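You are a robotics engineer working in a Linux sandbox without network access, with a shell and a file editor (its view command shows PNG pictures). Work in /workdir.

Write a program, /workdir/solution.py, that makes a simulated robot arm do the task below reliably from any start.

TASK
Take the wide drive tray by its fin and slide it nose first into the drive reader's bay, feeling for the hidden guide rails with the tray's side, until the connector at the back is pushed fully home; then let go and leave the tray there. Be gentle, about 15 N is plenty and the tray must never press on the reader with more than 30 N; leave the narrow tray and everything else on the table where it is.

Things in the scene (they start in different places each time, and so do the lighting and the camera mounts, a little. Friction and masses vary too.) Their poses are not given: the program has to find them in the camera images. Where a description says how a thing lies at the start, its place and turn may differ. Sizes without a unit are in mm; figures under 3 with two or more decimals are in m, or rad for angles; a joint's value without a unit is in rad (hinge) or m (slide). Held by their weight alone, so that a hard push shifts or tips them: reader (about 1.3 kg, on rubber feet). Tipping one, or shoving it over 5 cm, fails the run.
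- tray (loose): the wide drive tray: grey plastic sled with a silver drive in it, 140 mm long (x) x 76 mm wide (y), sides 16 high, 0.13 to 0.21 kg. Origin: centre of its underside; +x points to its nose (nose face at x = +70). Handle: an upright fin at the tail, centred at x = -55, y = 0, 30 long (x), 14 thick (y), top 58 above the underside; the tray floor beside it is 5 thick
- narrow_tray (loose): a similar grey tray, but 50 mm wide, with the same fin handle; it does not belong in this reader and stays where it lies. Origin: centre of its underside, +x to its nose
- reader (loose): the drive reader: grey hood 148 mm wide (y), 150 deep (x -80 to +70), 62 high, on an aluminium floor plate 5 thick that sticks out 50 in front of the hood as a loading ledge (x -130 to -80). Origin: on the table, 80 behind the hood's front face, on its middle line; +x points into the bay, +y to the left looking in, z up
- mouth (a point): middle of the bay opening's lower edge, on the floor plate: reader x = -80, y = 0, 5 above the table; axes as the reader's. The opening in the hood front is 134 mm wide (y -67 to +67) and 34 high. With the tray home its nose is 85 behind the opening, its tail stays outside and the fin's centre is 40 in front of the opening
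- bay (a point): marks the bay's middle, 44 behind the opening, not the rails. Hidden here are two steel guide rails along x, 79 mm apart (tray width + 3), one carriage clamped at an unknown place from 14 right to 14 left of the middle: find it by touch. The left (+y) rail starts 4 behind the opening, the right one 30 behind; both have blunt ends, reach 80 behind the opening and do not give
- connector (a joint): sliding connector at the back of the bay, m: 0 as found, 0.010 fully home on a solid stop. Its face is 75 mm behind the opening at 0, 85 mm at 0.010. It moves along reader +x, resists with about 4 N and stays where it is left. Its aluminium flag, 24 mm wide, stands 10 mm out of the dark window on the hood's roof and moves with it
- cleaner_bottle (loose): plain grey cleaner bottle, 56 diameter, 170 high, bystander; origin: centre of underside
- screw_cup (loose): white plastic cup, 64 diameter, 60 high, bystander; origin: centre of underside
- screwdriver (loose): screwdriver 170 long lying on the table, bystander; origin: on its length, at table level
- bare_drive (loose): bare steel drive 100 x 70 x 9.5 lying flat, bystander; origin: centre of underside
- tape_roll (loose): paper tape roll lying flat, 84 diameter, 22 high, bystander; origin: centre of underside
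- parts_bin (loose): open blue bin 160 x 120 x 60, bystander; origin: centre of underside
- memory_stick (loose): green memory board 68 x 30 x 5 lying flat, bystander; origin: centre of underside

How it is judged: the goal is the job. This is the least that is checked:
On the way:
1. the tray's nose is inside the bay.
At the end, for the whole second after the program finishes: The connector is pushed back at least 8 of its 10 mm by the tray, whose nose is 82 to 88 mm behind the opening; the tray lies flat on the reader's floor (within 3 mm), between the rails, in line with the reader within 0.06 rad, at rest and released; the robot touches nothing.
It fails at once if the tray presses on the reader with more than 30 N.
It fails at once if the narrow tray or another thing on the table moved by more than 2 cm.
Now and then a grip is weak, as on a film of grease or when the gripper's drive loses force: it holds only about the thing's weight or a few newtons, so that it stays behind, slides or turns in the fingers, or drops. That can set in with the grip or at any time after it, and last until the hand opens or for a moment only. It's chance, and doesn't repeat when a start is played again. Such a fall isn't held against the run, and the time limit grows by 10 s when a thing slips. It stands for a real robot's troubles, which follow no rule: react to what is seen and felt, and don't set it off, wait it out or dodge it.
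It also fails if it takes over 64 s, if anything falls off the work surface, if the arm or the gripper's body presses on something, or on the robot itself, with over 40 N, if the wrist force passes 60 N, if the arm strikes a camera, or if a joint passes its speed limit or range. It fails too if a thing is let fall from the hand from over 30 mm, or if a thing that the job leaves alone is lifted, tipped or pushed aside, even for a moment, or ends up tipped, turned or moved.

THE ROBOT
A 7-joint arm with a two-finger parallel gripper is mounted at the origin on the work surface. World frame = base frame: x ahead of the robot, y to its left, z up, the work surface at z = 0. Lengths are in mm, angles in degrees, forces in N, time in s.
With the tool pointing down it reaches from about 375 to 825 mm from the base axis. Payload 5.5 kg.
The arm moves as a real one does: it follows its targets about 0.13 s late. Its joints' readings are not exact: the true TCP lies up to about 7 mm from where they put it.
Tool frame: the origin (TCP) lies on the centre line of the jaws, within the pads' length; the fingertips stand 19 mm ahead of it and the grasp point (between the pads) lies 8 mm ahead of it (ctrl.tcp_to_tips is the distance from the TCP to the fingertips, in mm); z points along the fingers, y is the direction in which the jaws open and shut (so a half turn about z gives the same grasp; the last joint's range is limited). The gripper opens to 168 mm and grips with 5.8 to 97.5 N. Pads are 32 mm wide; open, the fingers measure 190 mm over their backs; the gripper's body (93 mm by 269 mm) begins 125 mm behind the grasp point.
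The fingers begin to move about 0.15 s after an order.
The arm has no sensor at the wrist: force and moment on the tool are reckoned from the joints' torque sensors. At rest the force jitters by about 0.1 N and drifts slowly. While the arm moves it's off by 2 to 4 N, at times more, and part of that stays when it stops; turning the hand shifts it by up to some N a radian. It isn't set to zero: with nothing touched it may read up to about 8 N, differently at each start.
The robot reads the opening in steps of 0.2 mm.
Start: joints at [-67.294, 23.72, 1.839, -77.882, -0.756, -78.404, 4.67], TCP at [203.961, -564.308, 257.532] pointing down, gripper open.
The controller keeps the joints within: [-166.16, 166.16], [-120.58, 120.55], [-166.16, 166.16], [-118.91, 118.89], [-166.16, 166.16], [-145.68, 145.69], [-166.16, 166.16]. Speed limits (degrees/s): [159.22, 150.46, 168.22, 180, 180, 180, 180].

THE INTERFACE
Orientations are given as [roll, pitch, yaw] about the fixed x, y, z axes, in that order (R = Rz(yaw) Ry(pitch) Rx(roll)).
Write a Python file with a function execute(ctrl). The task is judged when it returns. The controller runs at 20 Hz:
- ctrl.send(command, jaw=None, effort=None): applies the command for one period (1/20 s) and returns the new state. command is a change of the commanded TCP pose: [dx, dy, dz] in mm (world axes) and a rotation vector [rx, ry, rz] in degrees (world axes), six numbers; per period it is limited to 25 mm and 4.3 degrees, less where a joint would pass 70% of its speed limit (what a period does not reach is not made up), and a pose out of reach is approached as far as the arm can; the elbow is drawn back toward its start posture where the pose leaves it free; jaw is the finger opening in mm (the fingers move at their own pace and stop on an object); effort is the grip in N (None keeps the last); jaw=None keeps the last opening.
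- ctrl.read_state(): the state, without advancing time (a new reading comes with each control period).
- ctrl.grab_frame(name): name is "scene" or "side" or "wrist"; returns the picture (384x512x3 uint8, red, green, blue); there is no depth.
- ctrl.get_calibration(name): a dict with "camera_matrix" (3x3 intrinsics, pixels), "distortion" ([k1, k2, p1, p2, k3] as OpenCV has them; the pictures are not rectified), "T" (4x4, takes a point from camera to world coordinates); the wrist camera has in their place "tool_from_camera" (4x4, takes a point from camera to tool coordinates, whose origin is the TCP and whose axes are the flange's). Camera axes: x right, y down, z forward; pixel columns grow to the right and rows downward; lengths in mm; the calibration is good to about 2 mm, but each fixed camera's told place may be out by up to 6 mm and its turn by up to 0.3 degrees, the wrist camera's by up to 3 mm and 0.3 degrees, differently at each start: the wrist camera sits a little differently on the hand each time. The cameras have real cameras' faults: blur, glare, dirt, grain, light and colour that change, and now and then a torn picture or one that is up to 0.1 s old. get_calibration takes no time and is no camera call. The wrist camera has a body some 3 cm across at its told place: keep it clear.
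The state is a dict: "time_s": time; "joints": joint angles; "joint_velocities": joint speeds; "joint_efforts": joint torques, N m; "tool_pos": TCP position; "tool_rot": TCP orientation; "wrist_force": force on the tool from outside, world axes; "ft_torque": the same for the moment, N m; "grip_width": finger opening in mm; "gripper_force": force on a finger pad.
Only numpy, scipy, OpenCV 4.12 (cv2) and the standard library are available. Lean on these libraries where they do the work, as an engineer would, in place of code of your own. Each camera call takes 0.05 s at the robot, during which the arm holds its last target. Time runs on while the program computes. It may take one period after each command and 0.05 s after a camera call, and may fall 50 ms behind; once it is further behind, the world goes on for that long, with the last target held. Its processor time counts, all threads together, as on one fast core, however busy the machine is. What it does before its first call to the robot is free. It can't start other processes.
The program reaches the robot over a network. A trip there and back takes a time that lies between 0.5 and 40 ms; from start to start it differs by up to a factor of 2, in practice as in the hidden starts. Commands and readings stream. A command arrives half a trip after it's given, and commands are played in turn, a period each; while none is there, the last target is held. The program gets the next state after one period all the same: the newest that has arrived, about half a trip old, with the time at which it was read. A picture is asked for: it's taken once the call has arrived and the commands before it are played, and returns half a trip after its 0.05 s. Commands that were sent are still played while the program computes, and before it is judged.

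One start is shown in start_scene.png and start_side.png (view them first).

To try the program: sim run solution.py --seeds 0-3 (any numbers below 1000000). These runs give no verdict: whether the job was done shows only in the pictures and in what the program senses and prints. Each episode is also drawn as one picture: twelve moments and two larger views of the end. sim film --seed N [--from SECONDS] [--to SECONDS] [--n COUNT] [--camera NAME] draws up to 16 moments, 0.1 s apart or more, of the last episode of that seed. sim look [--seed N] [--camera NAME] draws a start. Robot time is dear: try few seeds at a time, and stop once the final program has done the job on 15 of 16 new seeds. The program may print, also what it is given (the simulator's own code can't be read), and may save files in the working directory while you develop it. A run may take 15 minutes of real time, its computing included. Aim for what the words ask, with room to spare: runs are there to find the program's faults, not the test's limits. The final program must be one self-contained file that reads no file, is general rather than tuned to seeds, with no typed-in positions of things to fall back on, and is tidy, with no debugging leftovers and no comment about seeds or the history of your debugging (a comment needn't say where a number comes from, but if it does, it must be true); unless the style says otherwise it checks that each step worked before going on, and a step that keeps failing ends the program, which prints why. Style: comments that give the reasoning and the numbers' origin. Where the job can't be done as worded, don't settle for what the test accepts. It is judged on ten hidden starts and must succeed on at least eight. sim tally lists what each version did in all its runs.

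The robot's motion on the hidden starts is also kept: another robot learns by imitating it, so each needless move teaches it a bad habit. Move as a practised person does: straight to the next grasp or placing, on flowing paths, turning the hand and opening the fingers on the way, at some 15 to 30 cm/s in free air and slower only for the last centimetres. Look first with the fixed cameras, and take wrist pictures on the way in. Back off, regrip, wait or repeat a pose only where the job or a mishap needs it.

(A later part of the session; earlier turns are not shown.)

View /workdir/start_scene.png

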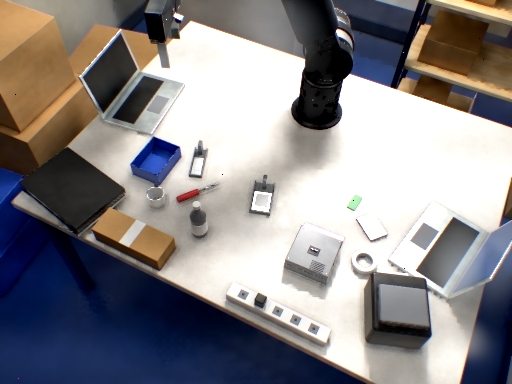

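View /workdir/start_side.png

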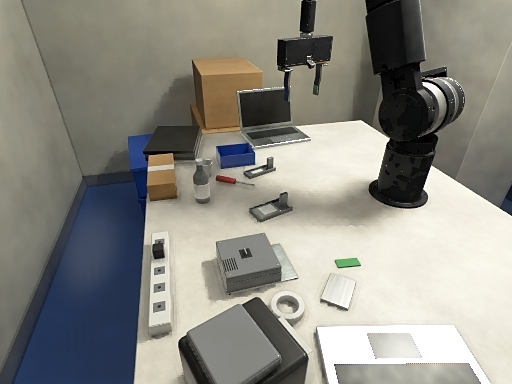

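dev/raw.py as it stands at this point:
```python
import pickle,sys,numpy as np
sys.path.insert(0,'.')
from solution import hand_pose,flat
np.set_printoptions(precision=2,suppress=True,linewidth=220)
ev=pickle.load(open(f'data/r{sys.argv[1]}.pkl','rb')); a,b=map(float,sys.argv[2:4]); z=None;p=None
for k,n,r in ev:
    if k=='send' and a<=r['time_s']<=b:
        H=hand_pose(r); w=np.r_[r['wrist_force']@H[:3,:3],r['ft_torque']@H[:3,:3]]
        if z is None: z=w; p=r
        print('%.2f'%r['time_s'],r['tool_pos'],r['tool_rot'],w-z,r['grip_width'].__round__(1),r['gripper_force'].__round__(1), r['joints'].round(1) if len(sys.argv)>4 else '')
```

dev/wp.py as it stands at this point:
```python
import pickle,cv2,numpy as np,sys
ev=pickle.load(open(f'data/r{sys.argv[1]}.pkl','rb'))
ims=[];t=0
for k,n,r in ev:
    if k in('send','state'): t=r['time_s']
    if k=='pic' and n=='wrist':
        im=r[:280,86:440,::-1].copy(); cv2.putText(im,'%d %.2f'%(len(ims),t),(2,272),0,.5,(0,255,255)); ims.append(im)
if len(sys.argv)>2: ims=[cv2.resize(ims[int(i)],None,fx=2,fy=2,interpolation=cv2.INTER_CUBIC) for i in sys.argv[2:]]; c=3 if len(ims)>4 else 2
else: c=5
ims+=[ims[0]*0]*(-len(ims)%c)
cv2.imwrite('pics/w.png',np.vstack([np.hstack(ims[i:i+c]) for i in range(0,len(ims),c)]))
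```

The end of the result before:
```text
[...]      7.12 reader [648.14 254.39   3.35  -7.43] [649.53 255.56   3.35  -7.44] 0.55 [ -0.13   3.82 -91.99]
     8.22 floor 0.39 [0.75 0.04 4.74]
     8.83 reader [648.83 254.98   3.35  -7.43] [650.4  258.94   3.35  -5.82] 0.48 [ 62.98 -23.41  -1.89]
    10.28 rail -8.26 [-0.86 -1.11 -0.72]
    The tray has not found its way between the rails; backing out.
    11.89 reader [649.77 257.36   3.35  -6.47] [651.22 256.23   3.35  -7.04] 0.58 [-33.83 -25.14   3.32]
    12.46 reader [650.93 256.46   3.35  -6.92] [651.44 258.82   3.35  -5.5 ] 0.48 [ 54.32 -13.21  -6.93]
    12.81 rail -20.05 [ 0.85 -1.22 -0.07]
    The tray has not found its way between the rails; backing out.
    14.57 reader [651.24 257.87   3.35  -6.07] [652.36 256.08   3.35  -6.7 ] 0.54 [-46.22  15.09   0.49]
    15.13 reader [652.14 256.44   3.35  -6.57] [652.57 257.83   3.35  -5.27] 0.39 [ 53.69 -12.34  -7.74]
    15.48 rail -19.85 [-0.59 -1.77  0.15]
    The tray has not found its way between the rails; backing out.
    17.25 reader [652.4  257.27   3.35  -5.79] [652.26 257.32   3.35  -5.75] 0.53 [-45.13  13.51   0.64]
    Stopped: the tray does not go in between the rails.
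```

```bash
cd /workdir; python dev/raw.py 9 13.2 14.5; echo; python dev/raw.py 12 8.6 11.3 j; echo;  python dev/raw.py 12 12.3 13.2; grep 'in hand' data/log{6,10,11}.txt;  python - <<'E'
import pickle
for s in (6,10,11):
    ev=pickle.load(open(f'data/r{s}.pkl','rb'))
    print(s,[(round(r['time_s'],2),round(r['gripper_force'],1),round(r['grip_width'],1)) for k,n,r in ev if k=='send' and r['time_s']>3.6 and abs(r['gripper_force']-70)>1][:14])
E
for s in 6 10 11; do python dev/wp.py $s; cp pics/w.png pics/w$s.png; done; python -c "
import cv2,numpy as np
cv2.imwrite('pics/w.png',np.vstack([cv2.imread('pics/w%d.png'%s) for s in (6,10,11)]))"
```

View /workdir/pics/w.png

```text
13.20 [571.08  42.42  51.21] [-180.     -0.01    6.7 ] [0. 0. 0. 0. 0. 0.] 13.8 70.0 
13.25 [571.79  42.51  51.2 ] [-180.     -0.01    6.7 ] [-0.15 -0.23 -0.35 -0.02 -0.03  0.02] 13.8 70.0 
13.30 [572.5   42.59  51.18] [-180.     -0.01    6.7 ] [-0.15 -0.27 -0.33 -0.01 -0.02  0.03] 13.8 70.0 
13.35 [573.19  42.67  51.16] [-180.     -0.01    6.7 ] [-0.44 -0.03 -0.3  -0.02 -0.04  0.03] 13.8 70.0 
13.40 [573.86  42.75  51.13] [-180.    -0.     6.7] [-1.32  0.33  0.44  0.09  0.4  -0.01] 13.8 70.0 
13.45 [573.94  42.79  51.02] [-179.99    0.07    6.68] [-4.1   0.3   0.62  0.01  0.97 -0.09] 13.8 70.0 
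13.50 [574.21  42.82  50.88] [-179.99    0.12    6.67] [-4.8   0.18  0.36  0.03  1.13 -0.1 ] 13.8 70.0 
13.55 [574.86  42.82  50.81] [-180.      0.12    6.68] [-4.9   0.5   0.45  0.09  1.14 -0.06] 13.8 70.0 
13.60 [575.71  42.91  50.81] [180.     0.1    6.69] [-4.94  0.41 -0.03  0.03  1.15 -0.1 ] 13.8 70.0 
13.65 [576.59  43.03  50.85] [-180.      0.08    6.68] [-4.7   0.55 -0.79  0.    1.2  -0.1 ] 13.8 70.0 
13.70 [577.43  43.14  50.89] [180.     0.07   6.68] [-4.46  0.43 -1.33 -0.03  1.25 -0.16] 13.8 70.0 
13.75 [578.22  43.22  50.91] [180.     0.06   6.68] [-4.62 -0.17 -1.76 -0.04  1.25 -0.11] 13.8 70.0 
13.80 [579.    43.31  50.92] [180.     0.05   6.68] [-4.64  0.01 -1.67 -0.06  1.27 -0.13] 13.8 70.0 
13.85 [579.8   43.4   50.95] [180.     0.04   6.69] [-4.22 -0.12 -1.75 -0.04  1.19 -0.09] 13.8 70.0 
13.90 [580.64  43.5   50.99] [180.     0.02   6.7 ] [-4.06  0.02 -2.16 -0.09  1.13 -0.09] 13.8 70.0 
13.95 [581.43  43.59  51.03] [180.     0.01   6.7 ] [-4.13 -0.07 -1.77 -0.08  1.18 -0.04] 13.8 70.0 
14.00 [582.15  43.7   51.05] [180.     0.01   6.7 ] [-4.06  0.03 -1.9  -0.1   1.18 -0.02] 13.8 70.0 
14.05 [582.86  43.79  51.06] [180.     0.01   6.7 ] [-4.   -0.02 -2.07 -0.1   1.18 -0.05] 13.8 70.0 
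14.10 [583.56  43.89  51.06] [180.    0.    6.7] [-3.97  0.   -1.96 -0.08  1.19 -0.05] 13.8 70.0 
14.15 [584.21  43.97  51.05] [180.   -0.    6.7] [-3.67  0.1  -1.64 -0.08  1.16 -0.05] 13.8 70.0 
14.20 [584.66  44.03  51.01] [-180.     -0.01    6.7 ] [-3.45  0.24 -1.85 -0.1   1.09 -0.07] 13.8 70.0 
14.38 [584.83  44.    51.02] [-180.     -0.01    6.7 ] [-0.42 -0.16 -1.06 -0.18  0.03 -0.05] 13.9 6.0 
14.43 [584.85  44.01  51.02] [-180.     -0.02    6.7 ] [ 0.62  0.07 -1.08 -0.08 -0.11 -0.04] 13.9 6.0 
14.48 [584.84  44.01  51.01] [-180.     -0.01    6.7 ] [ 0.4   0.11 -1.04 -0.08 -0.08 -0.04] 13.9 6.0 

8.62 [428.83 263.77  50.79] [-179.94   -0.08   -7.04] [0. 0. 0. 0. 0. 0.] 13.8 70.0 [  39.4   26.3   -3.8 -107.2    2.3  -46.5   41.5]
8.67 [432.64 263.21  51.47] [-179.91   -0.11   -7.12] [ 0.21 -0.11  0.38  0.07 -0.07  0.01] 13.8 70.0 [  39.1   26.5   -3.8 -106.8    2.3  -46.7   41.3]
8.72 [436.17 262.23  51.7 ] [-179.93   -0.11   -7.21] [ 0.57  0.14  0.06 -0.08  0.01 -0.02] 13.8 70.0 [  38.8   26.7   -3.8 -106.4    2.3  -46.9   41. ]
8.77 [439.42 261.03  51.66] [-179.96   -0.09   -7.31] [ 0.54  0.02  0.18 -0.05  0.   -0.01] 13.8 70.0 [  38.5   26.9   -3.8 -106.     2.3  -47.1   40.8]
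8.88 [446.12 258.65  51.33] [179.98  -0.05  -7.51] [ 0.28 -0.2   0.33 -0.01 -0.38  0.18] 13.8 70.0 [  37.8   27.4   -3.8 -105.2    2.3  -47.4   40.4]
8.93 [447.76 257.97  51.21] [179.95  -0.03  -7.51] [-0.22 -0.11  0.13 -0.1  -0.25  0.17] 13.8 70.0 [  37.6   27.5   -3.8 -105.     2.3  -47.5   40.2]
8.98 [449.13 257.61  51.26] [179.94   0.01  -7.38] [-0.62 -0.26  0.32 -0.08 -0.13  0.11] 13.8 70.0 [  37.5   27.7   -3.7 -104.8    2.3  -47.6   40. ]
9.03 [450.91 257.79  51.43] [179.98   0.03  -7.2 ] [-0.69 -0.11  0.44 -0.03 -0.17  0.13] 13.8 70.0 [  37.3   27.8   -3.7 -104.6    2.3  -47.8   39.7]
9.08 [452.99 258.22  51.61] [-179.96    0.03   -7.01] [ 0.14  0.02  0.94  0.1  -0.15  0.06] 13.8 70.0 [  37.    27.9   -3.5 -104.3    2.3  -47.9   39.4]
9.13 [455.11 258.47  51.73] [-179.93    0.02   -6.85] [ 0.45  0.01  1.17  0.16 -0.13  0.03] 13.8 70.0 [  36.8   28.    -3.5 -104.1    2.3  -48.    39.1]
9.18 [457.02 258.5   51.77] [-179.93    0.01   -6.72] [ 0.93 -0.61  1.33  0.29 -0.1  -0.06] 13.8 70.0 [  36.7   28.1   -3.4 -103.8    2.2  -48.1   38.9]
9.23 [458.5  258.59  51.73] [-179.95    0.     -6.63] [ 0.87 -1.1   1.33  0.34 -0.08 -0.1 ] 13.8 70.0 [  36.6   28.3   -3.3 -103.6    2.2  -48.2   38.8]
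9.28 [459.57 258.88  51.66] [-179.97    0.01   -6.56] [ 0.76 -1.12  1.43  0.38 -0.1  -0.1 ] 13.8 70.0 [  36.5   28.4   -3.3 -103.4    2.1  -48.2   38.7]
9.33 [460.3  259.39  51.6 ] [-179.98    0.01   -6.5 ] [ 0.9  -1.34  1.44  0.44 -0.02 -0.16] 13.8 70.0 [  36.5   28.5   -3.3 -103.3    2.1  -48.3   38.7]
9.38 [460.84 259.94  51.57] [-179.99    0.01   -6.47] [ 0.88 -1.22  1.29  0.49  0.   -0.17] 13.8 70.0 [  36.5   28.5   -3.3 -103.2    2.1  -48.3   38.7]
9.43 [461.3  260.37  51.58] [-179.99    0.01   -6.44] [ 0.8  -1.53  1.04  0.5   0.03 -0.19] 13.8 70.0 [  36.5   28.6   -3.2 -103.1    2.1  -48.4   38.7]
9.48 [461.69 260.7   51.62] [-179.99    0.01   -6.43] [ 0.86 -1.82  1.04  0.57  0.04 -0.2 ] 13.8 70.0 [  36.5   28.6   -3.2 -103.     2.1  -48.4   38.7]
9.53 [462.05 260.96  51.67] [-179.99    0.01   -6.42] [ 0.94 -1.99  1.17  0.61  0.05 -0.24] 13.8 70.0 [  36.5   28.7   -3.2 -102.9    2.1  -48.5   38.7]
9.58 [462.39 261.18  51.73] [-179.99    0.     -6.41] [ 0.89 -1.94  1.1   0.57  0.05 -0.22] 13.8 70.0 [  36.5   28.7   -3.2 -102.9    2.1  -48.5   38.7]
9.63 [462.68 261.45  51.77] [-179.99   -0.     -6.43] [ 1.15 -2.24  1.21  0.56  0.05 -0.25] 13.8 70.0 [  36.5   28.7   -3.2 -102.8    2.1  -48.5   38.7]
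9.68 [462.81 261.96  51.79] [-180.     -0.01   -6.46] [ 1.16 -2.11  1.05  0.55  0.07 -0.26] 13.8 70.0 [  36.5   28.7   -3.2 -102.8    2.1  -48.5   38.8]
9.73 [462.82 262.66  51.8 ] [-180.     -0.01   -6.45] [ 1.01 -2.18  1.23  0.58  0.05 -0.24] 13.8 70.0 [  36.6   28.8   -3.2 -102.7    2.1  -48.6   38.9]
9.78 [462.76 263.47  51.79] [-180.     -0.01   -6.43] [ 1.15 -2.39  1.02  0.66  0.08 -0.29] 13.8 70.0 [  36.7   28.8   -3.2 -102.7    2.1  -48.6   38.9]
9.83 [462.68 264.29  51.78] [-180.     -0.01   -6.4 ] [ 1.53 -2.12  1.    0.59  0.2  -0.36] 13.8 70.0 [  36.8   28.8   -3.2 -102.6    2.1  -48.6   39. ]
9.88 [462.62 265.09  51.77] [-180.     -0.01   -6.38] [ 1.48 -2.65  0.88  0.67  0.23 -0.39] 13.8 70.0 [  36.8   28.9   -3.2 -102.5    2.1  -48.6   39. ]
9.93 [462.58 265.83  51.76] [180.    -0.01  -6.36] [ 1.54 -2.42  0.95  0.66  0.21 -0.39] 13.8 70.0 [  36.9   28.9   -3.2 -102.5    2.1  -48.7   39.1]
9.98 [462.57 266.51  51.75] [180.    -0.01  -6.35] [ 1.51 -2.1   0.9   0.58  0.19 -0.34] 13.8 70.0 [  37.    28.9   -3.2 -102.4    2.1  -48.7   39.1]
10.03 [462.59 267.14  51.74] [180.    -0.01  -6.34] [ 1.67 -2.23  0.69  0.57  0.25 -0.38] 13.8 70.0 [  37.    29.    -3.2 -102.4    2.1  -48.7   39.2]
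10.08 [462.64 267.74  51.74] [180.    -0.01  -6.34] [ 1.66 -2.34  0.45  0.51  0.22 -0.37] 13.8 70.0 [  37.1   29.    -3.2 -102.3    2.1  -48.7   39.2]
10.13 [462.65 268.4   51.73] [180.    -0.01  -6.33] [ 1.85 -2.17  0.4   0.46  0.3  -0.41] 13.8 70.0 [  37.1   29.    -3.2 -102.3    2.1  -48.7   39.3]
10.18 [462.67 269.08  51.71] [-180.     -0.     -6.32] [ 1.93 -2.12  0.26  0.47  0.34 -0.44] 13.8 70.0 [  37.2   29.1   -3.2 -102.2    2.1  -48.8   39.3]
10.23 [462.7 269.7  51.7] [-179.99   -0.     -6.32] [ 1.98 -1.91  0.02  0.38  0.36 -0.43] 13.8 70.0 [  37.2   29.1   -3.2 -102.2    2.1  -48.8   39.4]
10.28 [462.78 270.25  51.7 ] [-179.99   -0.     -6.32] [ 1.87 -1.64 -0.25  0.32  0.37 -0.41] 13.8 70.0 [  37.2   29.1   -3.2 -102.1    2.1  -48.8   39.4]
10.33 [462.88 270.56  51.67] [-179.99   -0.     -6.3 ] [ 2.37 -1.13  0.02  0.42  0.42 -0.45] 13.8 70.0 [  37.3   29.2   -3.2 -102.1    2.1  -48.8   39.4]
10.38 [462.88 270.54  51.66] [-179.99   -0.     -6.3 ] [ 2.42 -1.49  0.19  0.39  0.38 -0.45] 13.8 70.0 [  37.3   29.2   -3.2 -102.1    2.1  -48.8   39.4]
10.43 [462.87 270.54  51.66] [-179.99   -0.     -6.3 ] [ 2.19 -1.79  0.08  0.34  0.41 -0.46] 13.8 70.0 [  37.3   29.2   -3.2 -102.1    2.1  -48.8   39.4]
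10.48 [462.87 270.54  51.66] [-179.99   -0.     -6.23] [ 2.12 -1.88  0.02  0.33  0.39 -0.44] 13.8 70.0 [  37.3   29.2   -3.2 -102.1    2.1  -48.8   39.3]
10.53 [462.92 270.57  51.65] [-179.99   -0.     -6.16] [ 2.24 -1.88 -0.22  0.37  0.38 -0.44] 13.8 70.0 [  37.3   29.2   -3.2 -102.1    2.1  -48.8   39.3]
10.58 [463.19 270.58  51.7 ] [179.99   0.01  -6.1 ] [ 1.52 -1.97 -0.17  0.31  0.45 -0.42] 13.8 70.0 [  37.2   29.2   -3.2 -102.     2.1  -48.9   39.2]
10.63 [464.13 270.52  51.8 ] [180.     0.01  -6.08] [ 1.32 -1.21 -0.13  0.22  0.36 -0.35] 13.8 70.0 [  37.2   29.3   -3.2 -101.9    2.1  -48.9   39.1]
10.68 [465.56 270.27  51.87] [-179.99   -0.01   -6.11] [ 1.22 -0.89  0.12  0.18  0.22 -0.23] 13.8 70.0 [  37.1   29.3   -3.2 -101.7    2.1  -49.    39. ]
10.73 [467.12 269.81  51.87] [-179.99   -0.02   -6.16] [ 0.96 -0.94  0.19  0.19  0.12 -0.17] 13.8 70.0 [  36.9   29.4   -3.2 -101.6    2.1  -49.    39. ]
10.78 [468.62 269.19  51.8 ] [-179.99   -0.02   -6.21] [ 0.62 -0.98  0.34  0.2   0.02 -0.11] 13.8 70.0 [  36.8   29.5   -3.2 -101.4    2.1  -49.1   38.9]
10.83 [470.02 268.52  51.71] [180.    -0.01  -6.27] [ 0.8  -1.14  0.33  0.23  0.05 -0.14] 13.8 70.0 [  36.6   29.6   -3.2 -101.2    2.1  -49.2   38.8]
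10.88 [471.36 267.89  51.65] [179.99  -0.01  -6.33] [ 0.45 -1.77  0.15  0.34 -0.02 -0.12] 13.8 70.0 [  36.5   29.7   -3.2 -101.1    2.1  -49.2   38.7]
10.93 [472.62 267.34  51.64] [179.98   0.    -6.37] [-2.68 -0.12  1.26  0.73  1.13 -0.15] 13.8 70.0 [  36.4   29.8   -3.2 -100.9    2.1  -49.3   38.6]
10.98 [473.31 266.69  51.56] [179.93   0.06  -6.4 ] [-5.31 -0.5   0.68  0.65  1.4  -0.12] 13.8 70.0 [  36.3   29.9   -3.2 -100.8    2.1  -49.4   38.6]
11.03 [473.95 266.45  51.44] [179.93   0.07  -6.43] [-3.35 -0.09  0.89  0.56  1.01 -0.11] 13.8 70.0 [  36.2   30.    -3.2 -100.7    2.1  -49.5   38.5]
11.08 [473.94 266.41  51.43] [179.93   0.07  -6.43] [-3.81 -1.06  0.29  0.34  1.02 -0.14] 13.8 70.0 [  36.2   30.    -3.2 -100.7    2.1  -49.5   38.5]
11.13 [473.66 266.24  51.31] [179.91   0.08  -6.43] [ 2.28 -1.41  0.18  0.23 -0.31 -0.07] 13.8 70.0 [  36.2   29.9   -3.2 -100.8    2.1  -49.5   38.5]
11.18 [471.65 265.82  50.94] [179.84   0.17  -6.43] [ 2.45 -2.79 -0.2   0.21  0.11 -0.31] 13.8 70.0 [  36.3   29.9   -3.2 -101.     2.1  -49.4   38.6]
11.23 [468.35 265.97  50.45] [179.81   0.22  -6.43] [ 3.53 -2.78 -0.49  0.39  0.35 -0.55] 13.8 70.0 [  36.5   29.7   -3.2 -101.4    2.1  -49.3   38.8]
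11.28 [464.16 266.54  50.21] [179.8    0.22  -6.33] [ 2.55 -1.9  -0.53  0.39  0.4  -0.48] 13.8 70.0 [  36.8   29.4   -3.2 -101.9    2.1  -49.    39. ]

12.34 [438.7  260.68  52.4 ] [-179.9    -0.2    -6.53] [0. 0. 0. 0. 0. 0.] 13.8 70.0 
12.39 [441.51 259.69  51.98] [-179.96   -0.14   -6.6 ] [-0.55 -0.21 -0.14  0.   -0.05  0.05] 13.8 70.0 
12.51 [447.28 259.16  51.39] [-179.96   -0.04   -6.66] [ 0.39  0.16 -0.1   0.1  -0.08  0.01] 13.8 70.0 
12.56 [448.65 259.15  51.25] [-179.96   -0.     -6.62] [-0.7   0.18 -0.19  0.1  -0.03  0.06] 13.8 70.0 
12.61 [449.87 259.01  51.29] [-179.96    0.04   -6.49] [-1.29  0.22 -0.47 -0.04  0.02  0.08] 13.8 70.0 
12.66 [451.71 258.85  51.48] [-179.94    0.05   -6.33] [-1.6   0.59 -0.46 -0.11 -0.03  0.15] 13.8 70.0 
12.71 [454.1  258.54  51.72] [-179.94    0.02   -6.17] [-1.35  0.73 -0.25 -0.11 -0.16  0.21] 13.8 70.0 
12.76 [456.41 258.19  51.86] [-179.93   -0.01   -6.06] [-0.95  0.73 -0.26 -0.14 -0.16  0.19] 13.8 70.0 
12.81 [458.35 257.88  51.87] [-179.94   -0.02   -5.99] [-0.88  0.83 -0.55 -0.2  -0.12  0.18] 13.8 70.0 
12.86 [459.98 257.63  51.81] [-179.95   -0.01   -5.93] [-0.86  1.32 -0.65 -0.26 -0.01  0.14] 13.8 70.0 
12.91 [461.21 257.22  51.64] [-179.95   -0.02   -5.97] [ 1.14  1.63 -0.13 -0.2  -0.35  0.2 ] 13.8 70.0 
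12.96 [461.22 257.13  51.6 ] [-179.96   -0.01   -5.97] [-0.27  2.56  0.37 -0.08 -0.13  0.16] 13.8 70.0 
13.01 [461.21 257.11  51.59] [-179.96   -0.01   -5.97] [-0.69  1.77 -0.03 -0.21 -0.04  0.16] 13.8 70.0 
13.06 [461.2  257.1   51.58] [-179.96   -0.01   -5.97] [-0.72  1.58 -0.18 -0.26 -0.03  0.15] 13.8 70.0 
13.11 [461.2  257.1   51.58] [-179.96   -0.01   -5.96] [-0.74  1.41 -0.34 -0.27 -0.05  0.16] 13.8 70.0 
13.16 [461.19 257.04  51.58] [-179.96   -0.01   -5.89] [-0.53  2.13 -0.32 -0.19 -0.05  0.15] 13.8 70.0 
data/log6.txt:     4.38 in hand 0.93 0 0.0
data/log6.txt:     5.04 in hand 0.89 0 0.0
data/log6.txt:     5.71 in hand 0.82 0 0.0
data/log6.txt:     6.38 in hand 0.84 0 0.0
data/log6.txt:     6.74 in hand 0.83 6 0.0
data/log6.txt:     6.81 in hand 0.84 6 0.0
data/log11.txt:     4.46 in hand 0.87 0 0.0
data/log11.txt:     4.88 in hand 0.76 6 0.0
data/log11.txt:     4.93 in hand 0.76 6 0.0
6 [(3.63, 0.0, 42.0), (3.68, 0.0, 42.0), (3.73, 0.0, 39.4), (3.78, 0.0, 31.6), (3.83, 0.0, 21.8), (7.66, 6.0, 13.9), (7.71, 6.0, 13.9), (7.76, 6.0, 13.9), (7.81, 6.0, 13.9), (7.86, 6.0, 13.9), (7.91, 6.0, 13.9), (7.96, 6.0, 13.9), (8.01, 6.0, 13.9), (8.06, 6.0, 13.9)]
10 [(3.75, 47.8, 13.8), (3.8, 34.6, 13.9), (3.85, 33.4, 13.9), (3.9, 33.2, 13.9), (3.95, 33.2, 13.9), (4.05, 6.0, 13.9), (4.1, 6.0, 13.9), (4.15, 6.0, 13.9), (4.2, 6.0, 13.9), (4.25, 6.0, 13.9), (4.3, 6.0, 13.9), (4.35, 6.0, 13.9), (4.4, 6.0, 13.9), (4.45, 6.0, 13.9)]
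11 [(3.62, 0.0, 42.0), (3.67, 0.0, 42.0), (3.73, 0.0, 42.0), (3.77, 0.0, 42.0), (3.83, 0.0, 39.4), (3.88, 0.0, 31.6), (3.92, 0.0, 21.8), (4.76, 17.9, 13.9), (8.38, 6.0, 13.9), (8.43, 6.0, 13.9), (8.48, 6.0, 13.9), (8.53, 6.0, 13.9), (8.58, 6.0, 13.9), (8.63, 6.0, 13.9)]
```

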